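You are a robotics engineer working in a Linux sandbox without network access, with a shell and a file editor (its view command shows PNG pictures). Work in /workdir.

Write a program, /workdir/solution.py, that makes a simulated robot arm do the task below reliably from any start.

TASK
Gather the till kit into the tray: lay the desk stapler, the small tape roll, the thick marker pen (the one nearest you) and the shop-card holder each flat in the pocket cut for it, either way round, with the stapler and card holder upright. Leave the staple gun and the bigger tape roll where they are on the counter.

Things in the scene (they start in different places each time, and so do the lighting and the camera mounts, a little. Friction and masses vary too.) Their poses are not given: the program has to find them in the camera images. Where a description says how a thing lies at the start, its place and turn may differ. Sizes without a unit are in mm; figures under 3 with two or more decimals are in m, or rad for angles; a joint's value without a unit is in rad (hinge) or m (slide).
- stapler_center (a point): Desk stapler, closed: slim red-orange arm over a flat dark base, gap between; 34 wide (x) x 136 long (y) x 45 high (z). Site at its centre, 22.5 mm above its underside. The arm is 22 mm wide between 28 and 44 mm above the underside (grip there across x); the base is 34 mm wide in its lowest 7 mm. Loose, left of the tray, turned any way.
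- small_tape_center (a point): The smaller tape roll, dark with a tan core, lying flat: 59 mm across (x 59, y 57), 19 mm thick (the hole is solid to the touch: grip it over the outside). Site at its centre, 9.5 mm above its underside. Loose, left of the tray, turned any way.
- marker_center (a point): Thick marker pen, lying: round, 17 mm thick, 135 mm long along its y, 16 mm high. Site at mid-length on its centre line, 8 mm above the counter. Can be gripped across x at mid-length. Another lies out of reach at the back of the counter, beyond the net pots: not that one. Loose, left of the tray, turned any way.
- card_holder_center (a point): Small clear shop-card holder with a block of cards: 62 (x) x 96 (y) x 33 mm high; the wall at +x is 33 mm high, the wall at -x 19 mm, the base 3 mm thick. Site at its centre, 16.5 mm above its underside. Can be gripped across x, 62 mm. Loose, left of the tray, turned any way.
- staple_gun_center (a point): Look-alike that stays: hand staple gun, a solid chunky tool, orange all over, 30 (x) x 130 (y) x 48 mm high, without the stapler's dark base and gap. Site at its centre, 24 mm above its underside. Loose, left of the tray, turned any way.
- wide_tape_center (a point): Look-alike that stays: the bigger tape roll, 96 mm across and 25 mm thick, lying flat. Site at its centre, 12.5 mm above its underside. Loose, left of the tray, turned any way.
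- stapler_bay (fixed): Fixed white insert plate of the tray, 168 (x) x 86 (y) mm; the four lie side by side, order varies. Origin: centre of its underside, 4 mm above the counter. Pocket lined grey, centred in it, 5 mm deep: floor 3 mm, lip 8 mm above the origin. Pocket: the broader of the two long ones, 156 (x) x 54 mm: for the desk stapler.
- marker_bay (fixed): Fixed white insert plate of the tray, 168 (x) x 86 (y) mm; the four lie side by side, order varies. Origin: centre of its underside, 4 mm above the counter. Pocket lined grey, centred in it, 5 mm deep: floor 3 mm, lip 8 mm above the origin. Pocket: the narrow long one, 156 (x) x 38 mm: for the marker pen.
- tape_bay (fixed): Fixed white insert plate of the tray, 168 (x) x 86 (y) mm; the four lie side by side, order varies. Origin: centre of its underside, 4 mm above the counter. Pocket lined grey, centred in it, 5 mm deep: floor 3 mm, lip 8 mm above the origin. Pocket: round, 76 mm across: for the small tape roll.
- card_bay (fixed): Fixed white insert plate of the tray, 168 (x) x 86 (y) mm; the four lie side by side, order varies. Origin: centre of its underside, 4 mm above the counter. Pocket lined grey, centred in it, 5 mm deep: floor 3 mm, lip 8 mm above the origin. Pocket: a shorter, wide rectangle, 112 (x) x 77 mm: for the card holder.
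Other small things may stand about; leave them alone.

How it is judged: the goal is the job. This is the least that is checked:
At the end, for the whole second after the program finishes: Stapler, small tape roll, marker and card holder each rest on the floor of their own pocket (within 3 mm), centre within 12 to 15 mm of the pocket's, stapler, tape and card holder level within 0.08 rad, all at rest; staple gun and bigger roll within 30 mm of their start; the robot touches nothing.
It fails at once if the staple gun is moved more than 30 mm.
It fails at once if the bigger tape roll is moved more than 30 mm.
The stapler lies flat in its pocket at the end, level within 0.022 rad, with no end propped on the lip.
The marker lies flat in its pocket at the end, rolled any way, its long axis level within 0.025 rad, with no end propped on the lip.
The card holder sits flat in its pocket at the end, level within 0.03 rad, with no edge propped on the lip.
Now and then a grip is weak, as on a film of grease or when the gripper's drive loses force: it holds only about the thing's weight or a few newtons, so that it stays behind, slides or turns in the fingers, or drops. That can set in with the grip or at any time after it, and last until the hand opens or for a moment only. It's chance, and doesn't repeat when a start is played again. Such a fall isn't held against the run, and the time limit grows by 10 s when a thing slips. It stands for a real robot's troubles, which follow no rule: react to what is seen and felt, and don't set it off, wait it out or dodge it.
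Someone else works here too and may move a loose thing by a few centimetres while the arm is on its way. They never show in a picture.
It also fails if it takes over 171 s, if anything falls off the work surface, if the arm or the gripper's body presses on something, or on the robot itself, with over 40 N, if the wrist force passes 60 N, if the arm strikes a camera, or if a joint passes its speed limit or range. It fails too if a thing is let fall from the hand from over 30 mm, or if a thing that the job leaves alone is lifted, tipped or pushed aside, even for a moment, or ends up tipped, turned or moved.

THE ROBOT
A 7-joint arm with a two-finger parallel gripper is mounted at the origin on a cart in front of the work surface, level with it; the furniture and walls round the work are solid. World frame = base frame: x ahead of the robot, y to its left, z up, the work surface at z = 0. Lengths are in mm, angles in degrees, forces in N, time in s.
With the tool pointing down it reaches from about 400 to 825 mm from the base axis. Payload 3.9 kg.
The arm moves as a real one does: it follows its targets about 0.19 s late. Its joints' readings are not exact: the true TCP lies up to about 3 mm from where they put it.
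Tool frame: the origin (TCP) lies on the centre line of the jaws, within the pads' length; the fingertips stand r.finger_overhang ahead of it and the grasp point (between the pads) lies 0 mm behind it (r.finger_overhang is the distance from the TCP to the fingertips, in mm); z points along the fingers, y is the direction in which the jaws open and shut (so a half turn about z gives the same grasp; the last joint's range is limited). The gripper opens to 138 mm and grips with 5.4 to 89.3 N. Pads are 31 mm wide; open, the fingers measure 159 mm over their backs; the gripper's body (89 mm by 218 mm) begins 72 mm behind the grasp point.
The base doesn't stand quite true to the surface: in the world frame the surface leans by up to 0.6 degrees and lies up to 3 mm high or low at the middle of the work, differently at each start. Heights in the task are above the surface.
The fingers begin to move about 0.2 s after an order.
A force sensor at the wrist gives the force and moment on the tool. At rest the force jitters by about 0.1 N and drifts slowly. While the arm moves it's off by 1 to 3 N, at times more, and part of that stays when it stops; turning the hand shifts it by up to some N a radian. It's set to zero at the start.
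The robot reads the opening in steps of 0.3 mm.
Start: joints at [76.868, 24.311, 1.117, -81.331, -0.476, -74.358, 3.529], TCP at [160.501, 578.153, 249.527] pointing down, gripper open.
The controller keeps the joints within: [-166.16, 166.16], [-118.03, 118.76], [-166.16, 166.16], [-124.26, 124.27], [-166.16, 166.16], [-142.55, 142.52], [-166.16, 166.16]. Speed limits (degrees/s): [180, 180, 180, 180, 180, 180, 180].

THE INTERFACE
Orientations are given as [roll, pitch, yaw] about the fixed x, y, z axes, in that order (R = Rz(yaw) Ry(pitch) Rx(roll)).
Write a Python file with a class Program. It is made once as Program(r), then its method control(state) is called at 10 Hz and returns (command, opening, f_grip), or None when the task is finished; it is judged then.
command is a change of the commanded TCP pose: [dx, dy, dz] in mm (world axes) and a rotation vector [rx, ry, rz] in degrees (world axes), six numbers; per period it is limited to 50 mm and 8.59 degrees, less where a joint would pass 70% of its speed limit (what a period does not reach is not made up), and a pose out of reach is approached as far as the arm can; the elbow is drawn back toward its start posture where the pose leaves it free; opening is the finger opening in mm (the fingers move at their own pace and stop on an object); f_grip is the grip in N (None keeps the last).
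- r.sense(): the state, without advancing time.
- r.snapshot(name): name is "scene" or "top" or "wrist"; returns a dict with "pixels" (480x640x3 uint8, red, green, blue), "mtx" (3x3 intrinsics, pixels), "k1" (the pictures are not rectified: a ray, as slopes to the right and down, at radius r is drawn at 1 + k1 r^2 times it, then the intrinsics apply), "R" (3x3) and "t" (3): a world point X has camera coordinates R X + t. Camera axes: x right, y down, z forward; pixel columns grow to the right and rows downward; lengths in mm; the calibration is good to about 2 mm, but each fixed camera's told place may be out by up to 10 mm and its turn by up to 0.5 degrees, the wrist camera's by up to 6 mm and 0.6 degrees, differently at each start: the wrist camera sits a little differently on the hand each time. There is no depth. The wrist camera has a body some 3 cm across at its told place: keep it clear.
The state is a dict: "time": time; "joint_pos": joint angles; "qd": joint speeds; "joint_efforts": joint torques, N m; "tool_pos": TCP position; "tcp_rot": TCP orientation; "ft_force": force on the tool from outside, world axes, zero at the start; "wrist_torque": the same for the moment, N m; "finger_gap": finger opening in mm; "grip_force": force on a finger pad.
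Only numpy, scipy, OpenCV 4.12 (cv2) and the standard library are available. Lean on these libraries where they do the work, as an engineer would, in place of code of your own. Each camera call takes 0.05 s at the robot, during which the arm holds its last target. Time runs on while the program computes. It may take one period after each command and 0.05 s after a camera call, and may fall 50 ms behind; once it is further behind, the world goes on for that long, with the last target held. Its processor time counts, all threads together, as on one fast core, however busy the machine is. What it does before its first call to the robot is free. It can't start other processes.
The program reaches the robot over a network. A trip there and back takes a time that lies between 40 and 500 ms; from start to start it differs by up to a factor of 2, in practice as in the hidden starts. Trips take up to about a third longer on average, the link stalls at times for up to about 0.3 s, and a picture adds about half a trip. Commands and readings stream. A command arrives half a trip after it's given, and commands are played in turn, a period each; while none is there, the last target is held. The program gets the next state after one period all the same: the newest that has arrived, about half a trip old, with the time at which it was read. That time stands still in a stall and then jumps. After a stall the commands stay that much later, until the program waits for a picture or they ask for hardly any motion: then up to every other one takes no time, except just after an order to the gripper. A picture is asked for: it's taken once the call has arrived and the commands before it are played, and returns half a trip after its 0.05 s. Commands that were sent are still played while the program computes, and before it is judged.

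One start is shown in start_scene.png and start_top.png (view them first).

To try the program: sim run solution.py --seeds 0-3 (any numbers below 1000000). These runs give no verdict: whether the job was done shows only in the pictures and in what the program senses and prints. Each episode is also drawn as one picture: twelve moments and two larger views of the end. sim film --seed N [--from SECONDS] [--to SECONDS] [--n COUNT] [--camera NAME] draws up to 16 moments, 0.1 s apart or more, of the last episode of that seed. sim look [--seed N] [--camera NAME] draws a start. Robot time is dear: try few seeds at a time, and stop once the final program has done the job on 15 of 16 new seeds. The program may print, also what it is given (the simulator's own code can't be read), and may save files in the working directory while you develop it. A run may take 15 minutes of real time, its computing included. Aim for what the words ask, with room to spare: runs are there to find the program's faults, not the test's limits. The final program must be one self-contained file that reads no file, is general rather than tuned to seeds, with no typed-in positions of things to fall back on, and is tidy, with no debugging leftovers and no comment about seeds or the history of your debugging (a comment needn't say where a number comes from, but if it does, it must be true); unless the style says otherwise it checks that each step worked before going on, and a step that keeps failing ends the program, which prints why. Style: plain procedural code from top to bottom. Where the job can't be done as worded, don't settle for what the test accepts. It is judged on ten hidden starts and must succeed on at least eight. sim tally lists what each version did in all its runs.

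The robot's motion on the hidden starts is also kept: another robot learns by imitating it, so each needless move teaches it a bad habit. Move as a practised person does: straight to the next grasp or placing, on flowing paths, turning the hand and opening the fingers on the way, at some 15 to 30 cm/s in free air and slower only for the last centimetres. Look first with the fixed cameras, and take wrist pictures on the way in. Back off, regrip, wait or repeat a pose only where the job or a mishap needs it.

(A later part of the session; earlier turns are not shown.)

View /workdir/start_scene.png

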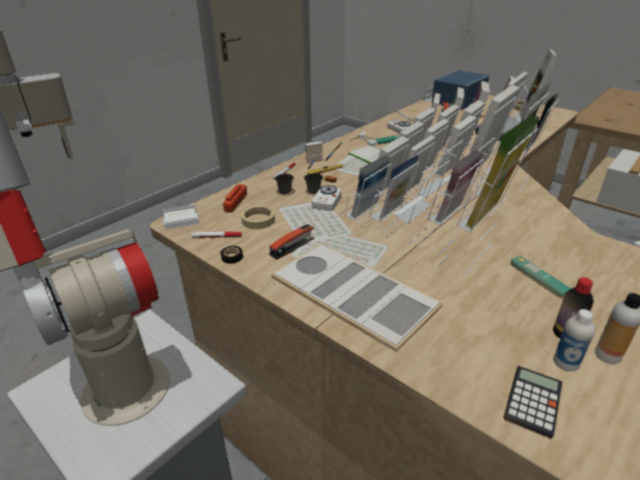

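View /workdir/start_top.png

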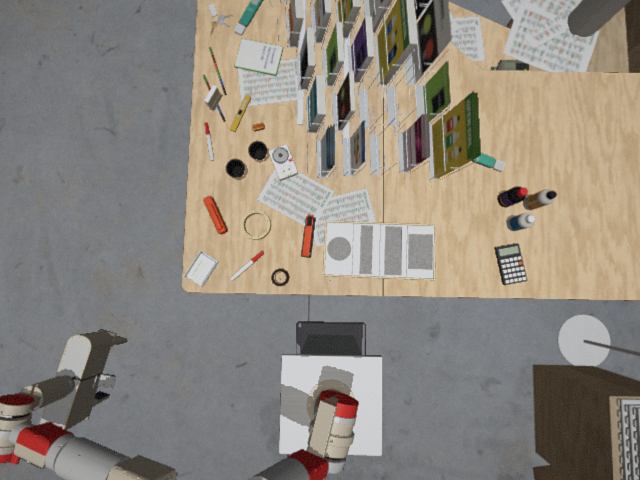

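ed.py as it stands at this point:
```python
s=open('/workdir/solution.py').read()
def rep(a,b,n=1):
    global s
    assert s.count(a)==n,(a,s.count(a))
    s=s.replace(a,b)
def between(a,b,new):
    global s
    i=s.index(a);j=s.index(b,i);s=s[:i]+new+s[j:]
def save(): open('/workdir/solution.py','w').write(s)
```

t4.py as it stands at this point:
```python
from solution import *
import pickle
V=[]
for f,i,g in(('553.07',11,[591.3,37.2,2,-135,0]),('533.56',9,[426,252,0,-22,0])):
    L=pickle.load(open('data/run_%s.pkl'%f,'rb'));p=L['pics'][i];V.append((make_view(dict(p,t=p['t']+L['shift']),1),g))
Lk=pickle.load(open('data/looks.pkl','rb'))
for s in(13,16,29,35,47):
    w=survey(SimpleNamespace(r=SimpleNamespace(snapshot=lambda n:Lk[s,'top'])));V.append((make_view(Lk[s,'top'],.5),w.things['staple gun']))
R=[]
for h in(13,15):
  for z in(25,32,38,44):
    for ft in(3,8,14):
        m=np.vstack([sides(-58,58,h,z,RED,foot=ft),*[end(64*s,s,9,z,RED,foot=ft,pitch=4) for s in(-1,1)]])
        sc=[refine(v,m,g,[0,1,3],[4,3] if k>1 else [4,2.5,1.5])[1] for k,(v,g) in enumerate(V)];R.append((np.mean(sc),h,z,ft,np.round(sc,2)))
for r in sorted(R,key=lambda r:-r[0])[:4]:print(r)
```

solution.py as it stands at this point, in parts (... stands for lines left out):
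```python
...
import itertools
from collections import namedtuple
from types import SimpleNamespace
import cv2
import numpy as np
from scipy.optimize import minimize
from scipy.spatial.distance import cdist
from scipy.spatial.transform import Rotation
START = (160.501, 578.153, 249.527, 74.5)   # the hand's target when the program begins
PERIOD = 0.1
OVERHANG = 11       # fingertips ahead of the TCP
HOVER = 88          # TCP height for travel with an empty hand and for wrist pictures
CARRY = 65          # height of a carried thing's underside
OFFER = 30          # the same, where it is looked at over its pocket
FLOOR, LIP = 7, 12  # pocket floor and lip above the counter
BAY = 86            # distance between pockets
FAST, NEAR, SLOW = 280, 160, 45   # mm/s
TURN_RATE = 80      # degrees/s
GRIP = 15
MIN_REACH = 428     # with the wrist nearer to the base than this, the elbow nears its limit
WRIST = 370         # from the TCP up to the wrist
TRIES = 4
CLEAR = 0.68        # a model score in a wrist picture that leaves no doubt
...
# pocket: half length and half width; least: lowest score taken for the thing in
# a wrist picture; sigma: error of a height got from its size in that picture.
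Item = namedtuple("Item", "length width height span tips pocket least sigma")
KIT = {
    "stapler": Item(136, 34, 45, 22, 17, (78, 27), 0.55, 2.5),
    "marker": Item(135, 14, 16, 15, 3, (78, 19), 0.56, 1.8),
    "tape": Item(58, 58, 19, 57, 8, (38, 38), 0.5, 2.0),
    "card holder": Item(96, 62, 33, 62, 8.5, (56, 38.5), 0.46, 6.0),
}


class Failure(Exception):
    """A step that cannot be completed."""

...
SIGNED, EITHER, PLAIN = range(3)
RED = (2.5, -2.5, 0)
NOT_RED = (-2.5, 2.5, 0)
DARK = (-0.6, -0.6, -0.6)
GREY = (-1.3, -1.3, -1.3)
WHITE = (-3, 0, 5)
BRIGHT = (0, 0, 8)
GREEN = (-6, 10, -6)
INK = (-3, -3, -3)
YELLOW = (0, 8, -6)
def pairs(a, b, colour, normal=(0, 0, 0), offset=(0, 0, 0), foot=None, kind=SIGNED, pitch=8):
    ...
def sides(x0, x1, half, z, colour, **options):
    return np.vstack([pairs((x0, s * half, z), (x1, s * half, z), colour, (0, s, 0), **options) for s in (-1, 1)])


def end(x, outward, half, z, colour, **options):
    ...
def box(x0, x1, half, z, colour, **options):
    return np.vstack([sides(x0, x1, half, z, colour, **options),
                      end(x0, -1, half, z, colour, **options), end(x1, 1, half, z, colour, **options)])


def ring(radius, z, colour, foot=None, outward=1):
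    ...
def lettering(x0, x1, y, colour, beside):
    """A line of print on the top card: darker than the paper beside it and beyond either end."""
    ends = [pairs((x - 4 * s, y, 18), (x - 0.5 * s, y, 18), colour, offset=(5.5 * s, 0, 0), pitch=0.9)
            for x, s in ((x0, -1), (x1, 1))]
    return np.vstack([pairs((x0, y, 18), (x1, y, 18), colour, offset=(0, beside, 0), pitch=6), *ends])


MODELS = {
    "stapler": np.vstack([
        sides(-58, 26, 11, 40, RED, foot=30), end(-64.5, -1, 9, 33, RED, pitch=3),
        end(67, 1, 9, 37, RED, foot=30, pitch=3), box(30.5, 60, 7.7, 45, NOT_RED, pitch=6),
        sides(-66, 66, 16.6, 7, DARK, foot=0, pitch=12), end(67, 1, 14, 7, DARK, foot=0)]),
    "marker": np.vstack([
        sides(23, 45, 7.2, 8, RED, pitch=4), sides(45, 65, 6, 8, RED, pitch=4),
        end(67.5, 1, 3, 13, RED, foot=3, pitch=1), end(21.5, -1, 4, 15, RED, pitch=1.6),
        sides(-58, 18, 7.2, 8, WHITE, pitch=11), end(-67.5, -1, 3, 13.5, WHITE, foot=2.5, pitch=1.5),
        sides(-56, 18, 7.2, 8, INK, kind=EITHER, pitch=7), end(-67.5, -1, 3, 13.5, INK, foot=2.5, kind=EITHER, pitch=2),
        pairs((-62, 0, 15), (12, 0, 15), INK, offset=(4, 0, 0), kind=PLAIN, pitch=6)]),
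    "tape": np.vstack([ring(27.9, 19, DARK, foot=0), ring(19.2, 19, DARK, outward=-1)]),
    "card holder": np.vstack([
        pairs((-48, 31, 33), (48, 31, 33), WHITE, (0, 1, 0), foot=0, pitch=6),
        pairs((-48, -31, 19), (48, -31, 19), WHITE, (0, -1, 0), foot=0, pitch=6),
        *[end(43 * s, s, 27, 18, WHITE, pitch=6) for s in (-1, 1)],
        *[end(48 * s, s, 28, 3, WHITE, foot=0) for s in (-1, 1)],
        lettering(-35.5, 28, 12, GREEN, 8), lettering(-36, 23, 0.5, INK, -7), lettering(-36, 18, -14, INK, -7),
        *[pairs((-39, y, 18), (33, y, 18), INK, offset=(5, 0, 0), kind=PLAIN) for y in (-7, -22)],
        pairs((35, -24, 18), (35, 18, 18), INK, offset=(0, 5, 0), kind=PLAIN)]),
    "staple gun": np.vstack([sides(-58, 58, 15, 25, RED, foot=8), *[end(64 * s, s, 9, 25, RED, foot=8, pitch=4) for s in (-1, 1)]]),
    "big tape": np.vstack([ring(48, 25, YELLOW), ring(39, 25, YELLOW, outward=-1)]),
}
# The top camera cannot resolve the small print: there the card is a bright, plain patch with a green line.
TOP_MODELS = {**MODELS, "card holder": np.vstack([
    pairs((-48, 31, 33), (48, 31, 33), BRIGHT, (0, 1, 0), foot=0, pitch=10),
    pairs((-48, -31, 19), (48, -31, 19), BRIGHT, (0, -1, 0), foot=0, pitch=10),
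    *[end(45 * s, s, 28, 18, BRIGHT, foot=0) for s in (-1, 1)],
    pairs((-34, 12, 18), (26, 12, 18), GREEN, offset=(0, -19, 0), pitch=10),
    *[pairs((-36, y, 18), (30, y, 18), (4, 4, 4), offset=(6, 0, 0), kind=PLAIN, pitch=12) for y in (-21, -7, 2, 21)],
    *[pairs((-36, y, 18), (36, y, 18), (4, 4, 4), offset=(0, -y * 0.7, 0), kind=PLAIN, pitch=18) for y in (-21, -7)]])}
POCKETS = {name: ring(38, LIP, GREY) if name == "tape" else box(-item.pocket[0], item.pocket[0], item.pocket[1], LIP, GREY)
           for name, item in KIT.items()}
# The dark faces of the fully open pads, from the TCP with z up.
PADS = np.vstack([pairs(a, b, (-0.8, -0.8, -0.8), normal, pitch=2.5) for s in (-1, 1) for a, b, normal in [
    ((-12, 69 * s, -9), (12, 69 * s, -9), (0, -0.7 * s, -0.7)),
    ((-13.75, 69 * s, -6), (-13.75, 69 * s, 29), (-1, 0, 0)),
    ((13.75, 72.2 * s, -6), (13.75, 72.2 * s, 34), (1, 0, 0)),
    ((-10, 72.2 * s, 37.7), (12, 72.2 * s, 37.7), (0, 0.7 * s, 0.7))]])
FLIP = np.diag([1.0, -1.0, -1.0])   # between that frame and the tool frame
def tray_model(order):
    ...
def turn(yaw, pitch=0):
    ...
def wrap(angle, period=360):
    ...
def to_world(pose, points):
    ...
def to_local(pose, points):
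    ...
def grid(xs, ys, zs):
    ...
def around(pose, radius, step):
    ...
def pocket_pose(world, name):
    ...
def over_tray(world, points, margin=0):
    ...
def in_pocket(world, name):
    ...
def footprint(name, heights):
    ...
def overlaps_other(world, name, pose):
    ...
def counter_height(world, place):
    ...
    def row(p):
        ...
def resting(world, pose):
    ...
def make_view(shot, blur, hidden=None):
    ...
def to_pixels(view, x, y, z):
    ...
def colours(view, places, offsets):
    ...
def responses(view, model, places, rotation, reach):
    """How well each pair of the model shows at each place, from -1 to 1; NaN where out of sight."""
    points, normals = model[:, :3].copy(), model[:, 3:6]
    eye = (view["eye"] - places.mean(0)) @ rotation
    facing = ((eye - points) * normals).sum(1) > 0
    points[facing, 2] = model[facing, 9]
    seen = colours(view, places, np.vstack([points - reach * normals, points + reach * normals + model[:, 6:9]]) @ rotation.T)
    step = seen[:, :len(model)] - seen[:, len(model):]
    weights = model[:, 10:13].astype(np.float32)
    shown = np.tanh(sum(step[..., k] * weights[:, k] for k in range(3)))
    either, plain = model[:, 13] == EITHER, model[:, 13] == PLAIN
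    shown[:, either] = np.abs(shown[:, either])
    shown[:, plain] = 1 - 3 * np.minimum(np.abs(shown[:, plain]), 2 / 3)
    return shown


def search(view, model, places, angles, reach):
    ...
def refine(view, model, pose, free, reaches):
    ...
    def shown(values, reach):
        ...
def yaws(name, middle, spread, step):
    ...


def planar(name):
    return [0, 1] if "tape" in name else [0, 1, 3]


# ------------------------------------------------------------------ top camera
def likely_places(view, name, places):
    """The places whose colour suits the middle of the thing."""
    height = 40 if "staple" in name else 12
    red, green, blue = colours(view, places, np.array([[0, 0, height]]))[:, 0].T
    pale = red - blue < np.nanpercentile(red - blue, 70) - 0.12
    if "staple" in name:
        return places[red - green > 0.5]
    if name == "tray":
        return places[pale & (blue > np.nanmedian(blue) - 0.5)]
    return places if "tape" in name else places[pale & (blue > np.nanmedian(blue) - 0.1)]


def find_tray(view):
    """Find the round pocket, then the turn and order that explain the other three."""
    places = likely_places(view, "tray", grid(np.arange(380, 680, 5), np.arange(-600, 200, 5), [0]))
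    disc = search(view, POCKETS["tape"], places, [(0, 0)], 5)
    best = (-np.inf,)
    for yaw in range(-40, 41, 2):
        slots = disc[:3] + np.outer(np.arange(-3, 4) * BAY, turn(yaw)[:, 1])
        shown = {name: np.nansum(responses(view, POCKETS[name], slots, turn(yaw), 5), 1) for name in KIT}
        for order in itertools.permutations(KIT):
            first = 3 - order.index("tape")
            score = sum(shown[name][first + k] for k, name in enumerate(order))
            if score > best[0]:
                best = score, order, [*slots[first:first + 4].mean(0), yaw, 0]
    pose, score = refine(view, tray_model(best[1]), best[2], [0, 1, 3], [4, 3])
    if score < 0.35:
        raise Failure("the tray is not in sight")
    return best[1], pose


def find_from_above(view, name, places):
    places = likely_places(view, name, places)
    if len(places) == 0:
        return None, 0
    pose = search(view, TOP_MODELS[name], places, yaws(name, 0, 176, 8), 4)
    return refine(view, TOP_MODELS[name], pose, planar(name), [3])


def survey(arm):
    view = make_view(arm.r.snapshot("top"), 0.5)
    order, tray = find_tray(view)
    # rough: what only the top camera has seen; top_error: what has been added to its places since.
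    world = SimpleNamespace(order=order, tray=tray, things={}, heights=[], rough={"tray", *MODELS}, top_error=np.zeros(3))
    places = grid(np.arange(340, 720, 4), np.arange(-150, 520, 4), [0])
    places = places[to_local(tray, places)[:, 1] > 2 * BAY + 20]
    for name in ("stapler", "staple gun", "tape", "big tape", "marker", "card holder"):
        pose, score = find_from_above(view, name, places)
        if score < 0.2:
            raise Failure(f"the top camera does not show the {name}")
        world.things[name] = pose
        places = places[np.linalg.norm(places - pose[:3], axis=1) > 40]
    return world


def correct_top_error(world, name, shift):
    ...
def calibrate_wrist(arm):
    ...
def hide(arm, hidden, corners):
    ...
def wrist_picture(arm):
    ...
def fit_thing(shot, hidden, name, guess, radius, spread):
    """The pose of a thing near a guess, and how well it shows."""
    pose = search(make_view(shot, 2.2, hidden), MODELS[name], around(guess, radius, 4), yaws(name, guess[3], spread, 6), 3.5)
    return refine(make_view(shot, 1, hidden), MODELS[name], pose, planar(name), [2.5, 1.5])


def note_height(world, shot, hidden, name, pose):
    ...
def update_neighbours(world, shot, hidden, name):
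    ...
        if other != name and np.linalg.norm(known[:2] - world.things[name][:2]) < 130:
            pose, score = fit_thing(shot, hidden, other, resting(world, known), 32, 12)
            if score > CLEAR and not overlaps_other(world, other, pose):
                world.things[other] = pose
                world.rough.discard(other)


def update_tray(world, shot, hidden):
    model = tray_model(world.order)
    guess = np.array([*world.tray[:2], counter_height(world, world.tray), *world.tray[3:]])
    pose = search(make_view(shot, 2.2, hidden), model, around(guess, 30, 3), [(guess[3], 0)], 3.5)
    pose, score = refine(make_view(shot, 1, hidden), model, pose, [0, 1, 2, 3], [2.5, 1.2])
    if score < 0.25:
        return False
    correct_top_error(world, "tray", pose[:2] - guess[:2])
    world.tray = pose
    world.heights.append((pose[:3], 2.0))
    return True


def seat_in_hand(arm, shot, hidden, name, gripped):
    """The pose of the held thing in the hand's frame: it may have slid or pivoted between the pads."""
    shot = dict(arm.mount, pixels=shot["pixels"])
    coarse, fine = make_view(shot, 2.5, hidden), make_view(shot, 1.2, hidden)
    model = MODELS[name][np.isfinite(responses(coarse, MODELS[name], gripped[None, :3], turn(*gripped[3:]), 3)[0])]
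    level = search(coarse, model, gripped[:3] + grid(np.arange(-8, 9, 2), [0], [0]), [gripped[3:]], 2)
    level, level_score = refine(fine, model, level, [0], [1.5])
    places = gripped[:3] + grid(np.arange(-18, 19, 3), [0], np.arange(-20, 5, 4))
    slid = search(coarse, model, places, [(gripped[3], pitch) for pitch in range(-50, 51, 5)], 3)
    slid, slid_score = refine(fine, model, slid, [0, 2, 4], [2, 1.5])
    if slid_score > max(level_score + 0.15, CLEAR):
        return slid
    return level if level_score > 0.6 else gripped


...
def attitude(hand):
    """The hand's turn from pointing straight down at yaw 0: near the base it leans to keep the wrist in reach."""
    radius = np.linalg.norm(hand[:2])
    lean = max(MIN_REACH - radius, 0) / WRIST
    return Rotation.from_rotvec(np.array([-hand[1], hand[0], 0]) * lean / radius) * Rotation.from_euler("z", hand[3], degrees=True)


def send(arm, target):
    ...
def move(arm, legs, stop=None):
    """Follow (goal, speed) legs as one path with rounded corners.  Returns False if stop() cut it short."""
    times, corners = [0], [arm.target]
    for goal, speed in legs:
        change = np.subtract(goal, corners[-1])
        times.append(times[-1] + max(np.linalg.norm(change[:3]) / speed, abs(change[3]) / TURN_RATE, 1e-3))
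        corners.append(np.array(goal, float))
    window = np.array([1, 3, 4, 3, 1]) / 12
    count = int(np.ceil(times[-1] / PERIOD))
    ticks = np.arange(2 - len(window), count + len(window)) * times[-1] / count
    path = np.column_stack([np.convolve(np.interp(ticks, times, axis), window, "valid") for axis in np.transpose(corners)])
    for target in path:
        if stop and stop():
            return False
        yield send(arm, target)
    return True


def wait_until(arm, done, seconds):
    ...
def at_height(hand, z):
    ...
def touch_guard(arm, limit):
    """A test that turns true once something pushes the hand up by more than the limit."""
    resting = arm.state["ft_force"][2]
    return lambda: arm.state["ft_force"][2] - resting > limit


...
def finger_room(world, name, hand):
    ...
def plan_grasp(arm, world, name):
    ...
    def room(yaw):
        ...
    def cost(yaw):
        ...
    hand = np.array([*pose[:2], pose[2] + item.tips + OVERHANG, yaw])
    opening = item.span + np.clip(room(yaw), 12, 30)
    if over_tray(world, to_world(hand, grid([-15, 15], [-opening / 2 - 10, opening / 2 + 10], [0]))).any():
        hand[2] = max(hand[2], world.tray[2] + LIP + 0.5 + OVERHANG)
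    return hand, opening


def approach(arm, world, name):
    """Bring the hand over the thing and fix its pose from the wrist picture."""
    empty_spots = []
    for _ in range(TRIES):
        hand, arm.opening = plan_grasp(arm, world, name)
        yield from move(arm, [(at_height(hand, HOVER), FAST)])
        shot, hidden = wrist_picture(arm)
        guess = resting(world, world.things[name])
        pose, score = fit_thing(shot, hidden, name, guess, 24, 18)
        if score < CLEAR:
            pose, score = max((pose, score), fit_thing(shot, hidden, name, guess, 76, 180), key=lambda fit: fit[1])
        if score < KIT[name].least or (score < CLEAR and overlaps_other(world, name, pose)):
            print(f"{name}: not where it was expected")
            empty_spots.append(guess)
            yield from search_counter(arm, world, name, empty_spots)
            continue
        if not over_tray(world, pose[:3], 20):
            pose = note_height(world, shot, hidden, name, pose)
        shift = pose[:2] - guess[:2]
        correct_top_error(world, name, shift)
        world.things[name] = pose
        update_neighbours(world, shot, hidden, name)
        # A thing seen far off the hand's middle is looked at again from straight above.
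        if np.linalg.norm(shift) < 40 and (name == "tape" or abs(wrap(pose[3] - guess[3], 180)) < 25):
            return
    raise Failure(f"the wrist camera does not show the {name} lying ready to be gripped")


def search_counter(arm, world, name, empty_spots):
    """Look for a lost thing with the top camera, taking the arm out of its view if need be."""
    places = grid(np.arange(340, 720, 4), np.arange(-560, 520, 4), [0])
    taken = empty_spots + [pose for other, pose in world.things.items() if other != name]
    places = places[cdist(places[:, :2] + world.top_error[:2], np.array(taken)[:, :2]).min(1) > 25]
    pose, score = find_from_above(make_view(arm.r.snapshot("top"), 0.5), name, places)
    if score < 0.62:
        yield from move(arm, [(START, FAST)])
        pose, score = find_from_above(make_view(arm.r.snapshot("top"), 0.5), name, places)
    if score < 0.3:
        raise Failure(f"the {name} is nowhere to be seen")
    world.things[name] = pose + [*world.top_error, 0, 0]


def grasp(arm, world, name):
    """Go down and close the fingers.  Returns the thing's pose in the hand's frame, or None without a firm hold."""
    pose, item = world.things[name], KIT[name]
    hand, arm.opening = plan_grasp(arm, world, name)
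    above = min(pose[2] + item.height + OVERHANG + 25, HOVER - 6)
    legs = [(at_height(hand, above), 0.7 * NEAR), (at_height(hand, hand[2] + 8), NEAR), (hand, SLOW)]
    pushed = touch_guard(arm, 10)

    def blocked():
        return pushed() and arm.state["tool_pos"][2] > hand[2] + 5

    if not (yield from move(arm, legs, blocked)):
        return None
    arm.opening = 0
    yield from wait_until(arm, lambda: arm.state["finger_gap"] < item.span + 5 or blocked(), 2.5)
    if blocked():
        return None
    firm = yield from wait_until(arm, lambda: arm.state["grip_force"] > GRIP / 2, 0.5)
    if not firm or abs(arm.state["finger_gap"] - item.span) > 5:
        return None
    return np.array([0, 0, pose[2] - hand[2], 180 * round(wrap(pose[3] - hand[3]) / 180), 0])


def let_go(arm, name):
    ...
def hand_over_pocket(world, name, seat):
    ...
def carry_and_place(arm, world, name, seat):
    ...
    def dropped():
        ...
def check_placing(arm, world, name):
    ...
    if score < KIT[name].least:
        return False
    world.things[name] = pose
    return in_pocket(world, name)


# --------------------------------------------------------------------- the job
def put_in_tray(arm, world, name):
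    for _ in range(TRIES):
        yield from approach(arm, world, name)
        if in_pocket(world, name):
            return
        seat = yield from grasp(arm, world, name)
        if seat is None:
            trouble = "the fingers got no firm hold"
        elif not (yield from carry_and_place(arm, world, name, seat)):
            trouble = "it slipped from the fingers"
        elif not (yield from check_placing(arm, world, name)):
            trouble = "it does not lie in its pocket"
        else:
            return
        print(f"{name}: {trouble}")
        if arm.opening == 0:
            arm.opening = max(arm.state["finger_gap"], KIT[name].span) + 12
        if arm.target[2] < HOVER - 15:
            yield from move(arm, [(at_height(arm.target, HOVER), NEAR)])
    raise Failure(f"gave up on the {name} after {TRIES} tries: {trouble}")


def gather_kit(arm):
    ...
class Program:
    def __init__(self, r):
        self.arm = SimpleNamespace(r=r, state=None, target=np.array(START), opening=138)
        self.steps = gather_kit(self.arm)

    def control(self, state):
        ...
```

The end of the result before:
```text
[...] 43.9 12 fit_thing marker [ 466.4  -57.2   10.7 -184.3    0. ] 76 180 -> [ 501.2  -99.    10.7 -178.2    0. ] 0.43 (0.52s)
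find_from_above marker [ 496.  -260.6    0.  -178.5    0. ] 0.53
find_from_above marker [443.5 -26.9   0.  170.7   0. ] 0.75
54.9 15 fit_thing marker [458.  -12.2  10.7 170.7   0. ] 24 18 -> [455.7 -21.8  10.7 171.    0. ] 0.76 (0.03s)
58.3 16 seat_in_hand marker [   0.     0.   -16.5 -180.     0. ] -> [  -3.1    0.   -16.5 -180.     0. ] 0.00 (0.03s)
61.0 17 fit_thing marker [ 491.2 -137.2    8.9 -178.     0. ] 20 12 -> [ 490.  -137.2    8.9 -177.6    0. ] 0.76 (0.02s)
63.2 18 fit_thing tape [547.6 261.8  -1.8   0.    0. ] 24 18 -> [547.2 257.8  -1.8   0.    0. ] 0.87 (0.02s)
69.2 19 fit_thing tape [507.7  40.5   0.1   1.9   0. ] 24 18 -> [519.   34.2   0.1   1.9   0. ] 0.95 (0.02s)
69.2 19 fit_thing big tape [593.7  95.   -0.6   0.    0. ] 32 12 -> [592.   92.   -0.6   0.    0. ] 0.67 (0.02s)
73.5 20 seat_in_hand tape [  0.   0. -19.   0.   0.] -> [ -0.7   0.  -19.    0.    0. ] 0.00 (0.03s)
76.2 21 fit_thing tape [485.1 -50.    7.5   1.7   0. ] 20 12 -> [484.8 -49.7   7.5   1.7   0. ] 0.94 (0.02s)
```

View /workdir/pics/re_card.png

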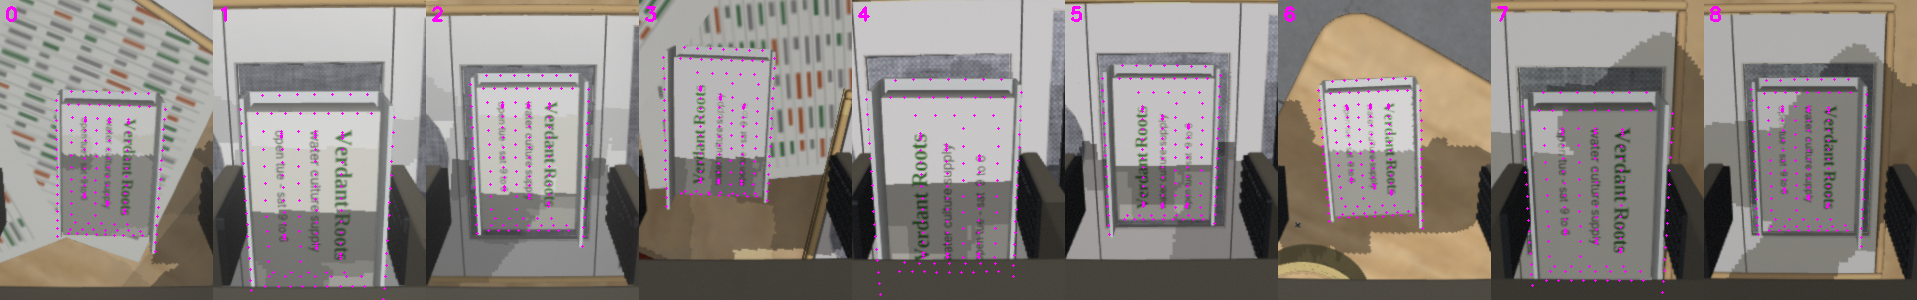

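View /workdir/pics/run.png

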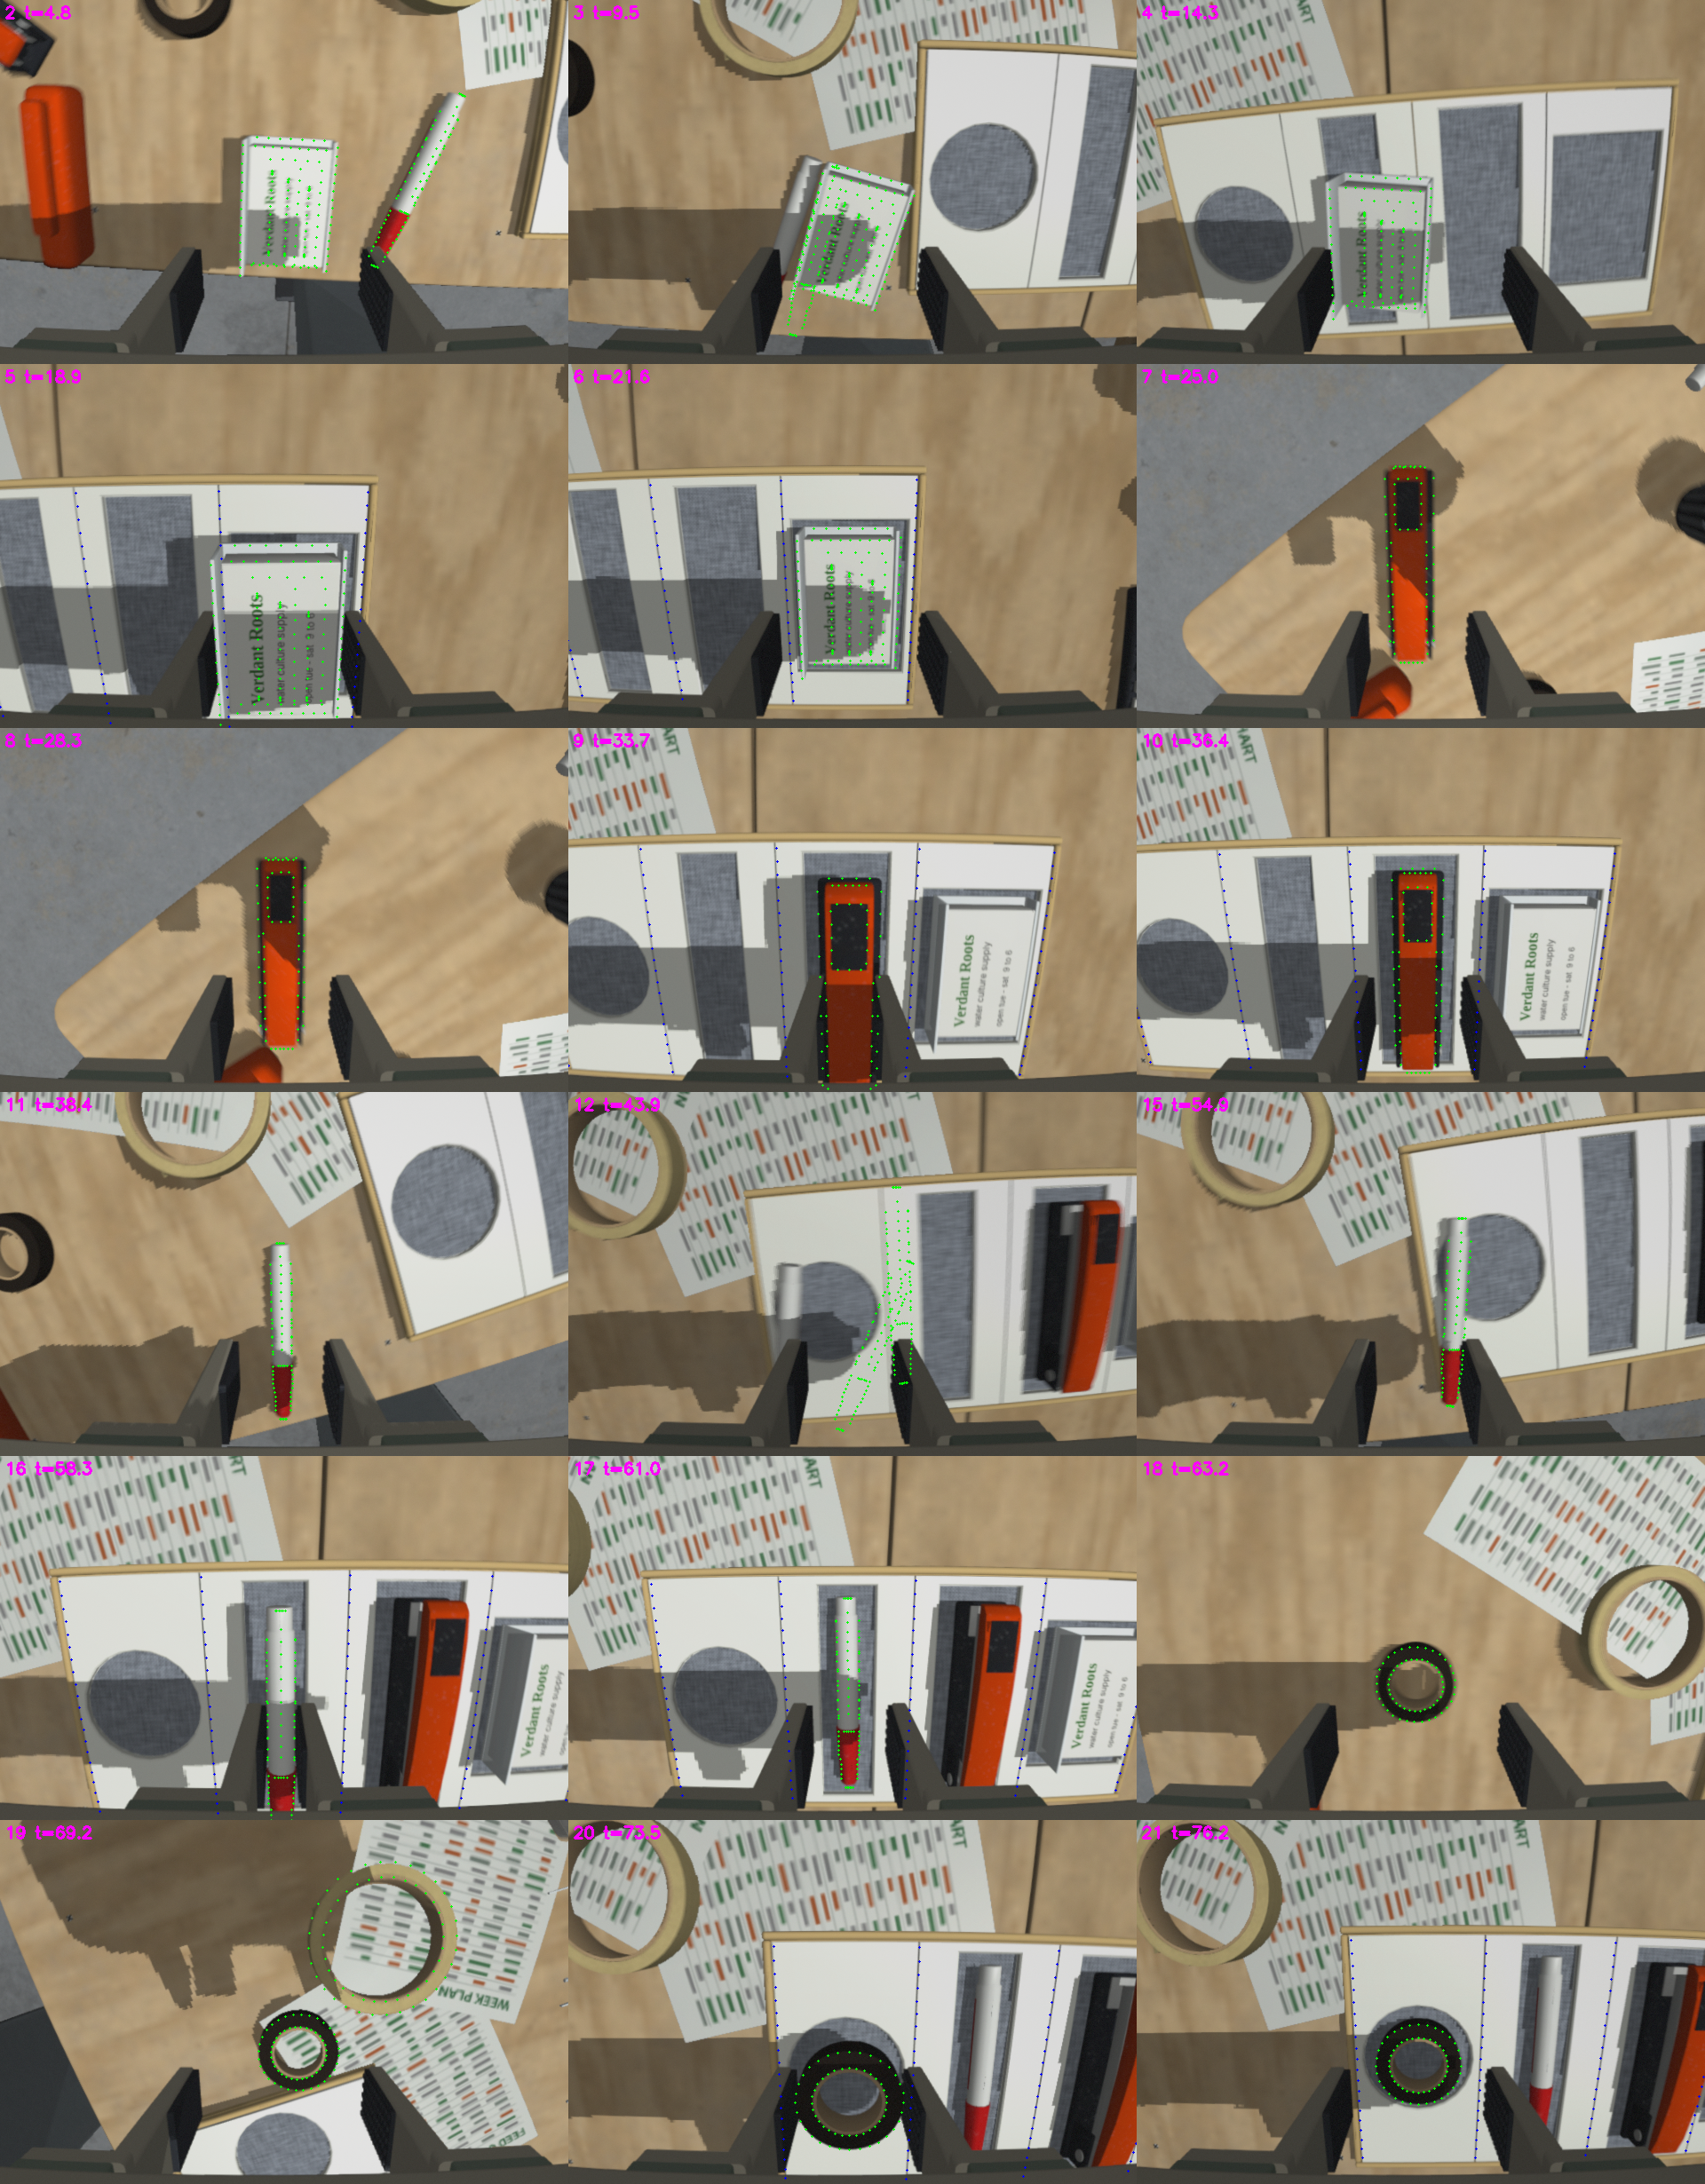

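```bash
cd /workdir; python3 - <<'E'
from ed import *
rep('pairs((-48, 31, 33), (48, 31, 33), WHITE','pairs((-48, 31.4, 33), (48, 31.4, 33), WHITE')
rep('pairs((-48, -31, 19), (48, -31, 19), WHITE','pairs((-48, -31.4, 19), (48, -31.4, 19), WHITE')
rep('end(43 * s','end(43.6 * s');rep('end(48 * s','end(48.4 * s');rep('0.46, 6.0)','0.46, 2.2)')
rep('''grid(np.arange(-8, 9, 2), [0], [0]), [gripped[3:]], 2)''','''grid(np.arange(-8, 9, 2), [-1.5, 0, 1.5], [0]), [gripped[3:]], 2)''')
rep('''grid(np.arange(-18, 19, 3), [0], np.arange(-20, 5, 4))''','''grid(np.arange(-18, 19, 3), [level[1]], np.arange(-20, 5, 4))''')
rep('if slid_score > max(level_score + 0.15, CLEAR):','if slid_score > max(level_score + 0.15, CLEAR) and slid[2] < gripped[2] + 6:')
between('def approach(','        if not over_tray(world, pose[:3], 20)','''def look_for(arm, world, name):
    """The wrist picture, and the thing's pose in it or None."""
    shot, hidden = wrist_picture(arm)
    guess = resting(world, world.things[name])
    pose, score = fit_thing(shot, hidden, name, guess, 24, 18)
    if score < CLEAR:
        pose, score = max((pose, score), fit_thing(shot, hidden, name, guess, 76, 180), key=lambda fit: fit[1])
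    doubtful = score < KIT[name].least or (score < CLEAR and overlaps_other(world, name, pose))
    return shot, hidden, None if doubtful else pose


def approach(arm, world, name):
    """Bring the hand over the thing and fix its pose from the wrist picture."""
    empty_spots = []
    for _ in range(TRIES):
        guess = world.things[name]
        hand, arm.opening = plan_grasp(arm, world, name)
        yield from move(arm, [(at_height(hand, HOVER), FAST)])
        shot, hidden, pose = look_for(arm, world, name)
        if pose is None:   # a finger may be hiding it
            arm.opening = OPEN
            yield from wait_until(arm, lambda: arm.state["finger_gap"] > OPEN - 5, 2.5)
            shot, hidden, pose = look_for(arm, world, name)
        if pose is None:
            print(f"{name}: not where it was expected")
            empty_spots.append(guess)
            yield from search_counter(arm, world, name, empty_spots)
            continue
''')
rep('''    above = min(pose[2]''','''    yield from wait_until(arm, lambda: arm.state["finger_gap"] < arm.opening + 25, 2.5)
    above = min(pose[2]''')
rep('GRIP = 15\n','GRIP = 15\nOPEN = 138\n');rep('opening=138','opening=OPEN')
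rep('TRIES = 4\n','''TRIES = 4
SEARCH_X, SEARCH_Y = (340, 720), (-600, 520)   # the front of the counter, which the arm can reach
''')
rep('grid(np.arange(380, 680, 5), np.arange(-600, 200, 5), [0])','search_area(5)')
rep('grid(np.arange(340, 720, 4), np.arange(-150, 520, 4), [0])','search_area(4)')
rep('grid(np.arange(340, 720, 4), np.arange(-560, 520, 4), [0])','search_area(4)')
rep('''def likely_places(''','''def search_area(step):
    return grid(np.arange(*SEARCH_X, step), np.arange(*SEARCH_Y, step), [0])


def likely_places(''')
rep('''        sides(-56, 18, 7.2, 8, INK, kind=EITHER, pitch=7), end(''','''        sides(-56, 18, 7.2, 8, INK, kind=EITHER, pitch=7),
        end(''')
rep('''np.vstack([sides(-58, 58, 15, 25, RED, foot=8), *[''','''np.vstack([
        sides(-58, 58, 15, 25, RED, foot=8), *[''')
rep('''POCKETS = {name: ring(38, LIP, GREY) if name == "tape" else box(-item.pocket[0], item.pocket[0], item.pocket[1], LIP, GREY)
''','''POCKETS = {name: ring(38, LIP, GREY) if name == "tape" else box(-item.pocket[0], *item.pocket, LIP, GREY)
''')
rep('''    seen = colours(view, places, np.vstack([points - reach * normals, points + reach * normals + model[:, 6:9]]) @ rotation.T)
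''','''    inside, outside = points - reach * normals, points + reach * normals + model[:, 6:9]
    seen = colours(view, places, np.vstack([inside, outside]) @ rotation.T)
''')
rep('''    pose = search(make_view(shot, 2.2, hidden), MODELS[name], around(guess, radius, 4), yaws(name, guess[3], spread, 6), 3.5)
''','''    places, angles = around(guess, radius, 4), yaws(name, guess[3], spread, 6)
    pose = search(make_view(shot, 2.2, hidden), MODELS[name], places, angles, 3.5)
''')
rep('''    lean = max(MIN_REACH - radius, 0) / WRIST
    return Rotation.from_rotvec(np.array([-hand[1], hand[0], 0]) * lean / radius) * Rotation''','''    lean = np.array([-hand[1], hand[0], 0]) / radius * max(MIN_REACH - radius, 0) / WRIST
    return Rotation.from_rotvec(lean) * Rotation''')
rep('''    path = np.column_stack([np.convolve(np.interp(ticks, times, axis), window, "valid") for axis in np.transpose(corners)])
    for target in path:''','''    path = [np.convolve(np.interp(ticks, times, axis), window, "valid") for axis in np.transpose(corners)]
    for target in np.column_stack(path):''')
rep('''    resting = arm.state["ft_force"][2]
    return lambda: arm.state["ft_force"][2] - resting > limit''','''    before = arm.state["ft_force"][2]
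    return lambda: arm.state["ft_force"][2] - before > limit''')
rep('''    # rough: what only the top camera has seen; top_error: what has been added to its places since.
    world = SimpleNamespace(order=order, tray=tray, things={}, heights=[], rough={"tray", *MODELS}, top_error=np.zeros(3))
''','''    # rough: what only the top camera has seen; top_error: what has been added to its places since.
    world = SimpleNamespace(order=order, tray=tray, things={}, heights=[],
                            rough={"tray", *MODELS}, top_error=np.zeros(3))
''')
rep('''def update_tray(world, shot, hidden):
''','''def update_tray(world, shot, hidden):
    """Refresh the tray's pose and height.  Returns False if its pockets do not show."""
''')
rep('''def survey(arm):
''','''def survey(arm):
    """Find the tray and the loose things left of it."""
''')
rep('''def put_in_tray(arm, world, name):
''','''def put_in_tray(arm, world, name):
    """Pick, place and check one thing, starting over from wherever it lies after a mishap."""
''')
rep("        if in_pocket(world, name):\n            return\n        seat","        if in_pocket(world, name):   # it may have fallen right in\n            return\n        seat")
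save()
E
awk 'length>120' solution.py
cp -r pics/o0.png /tmp/; cat > t5.py <<'E'
from solution import *
import pickle,time,common
L=pickle.load(open('data/looks.pkl','rb'));ims=[]
for s in range(10,50):
    t=time.process_time();w=survey(SimpleNamespace(r=SimpleNamespace(snapshot=lambda n:L[s,'top'])));t=time.process_time()-t
    v=make_view(L[s,'top'],.5);o=common.ortho(v,340,760,-500,520,3).copy()
    for n,p in [*w.things.items(),*[(n,pocket_pose(w,n)) for n in KIT]]:
        cv2.putText(o,{'staple gun':'G'}.get(n,n[0].upper()),(int((520-p[1])/3)-5,int((760-p[0])/3)+5),0,.5,(0,0,255),2)
    ims.append(o)
print(t);cv2.imwrite('pics/o0.png',np.vstack([np.hstack(ims[i:i+5]) for i in range(0,40,5)])[...,::-1])
E
python3 t5.py
```

View /workdir/pics/o0.png

```text
1.1897064750000084
```

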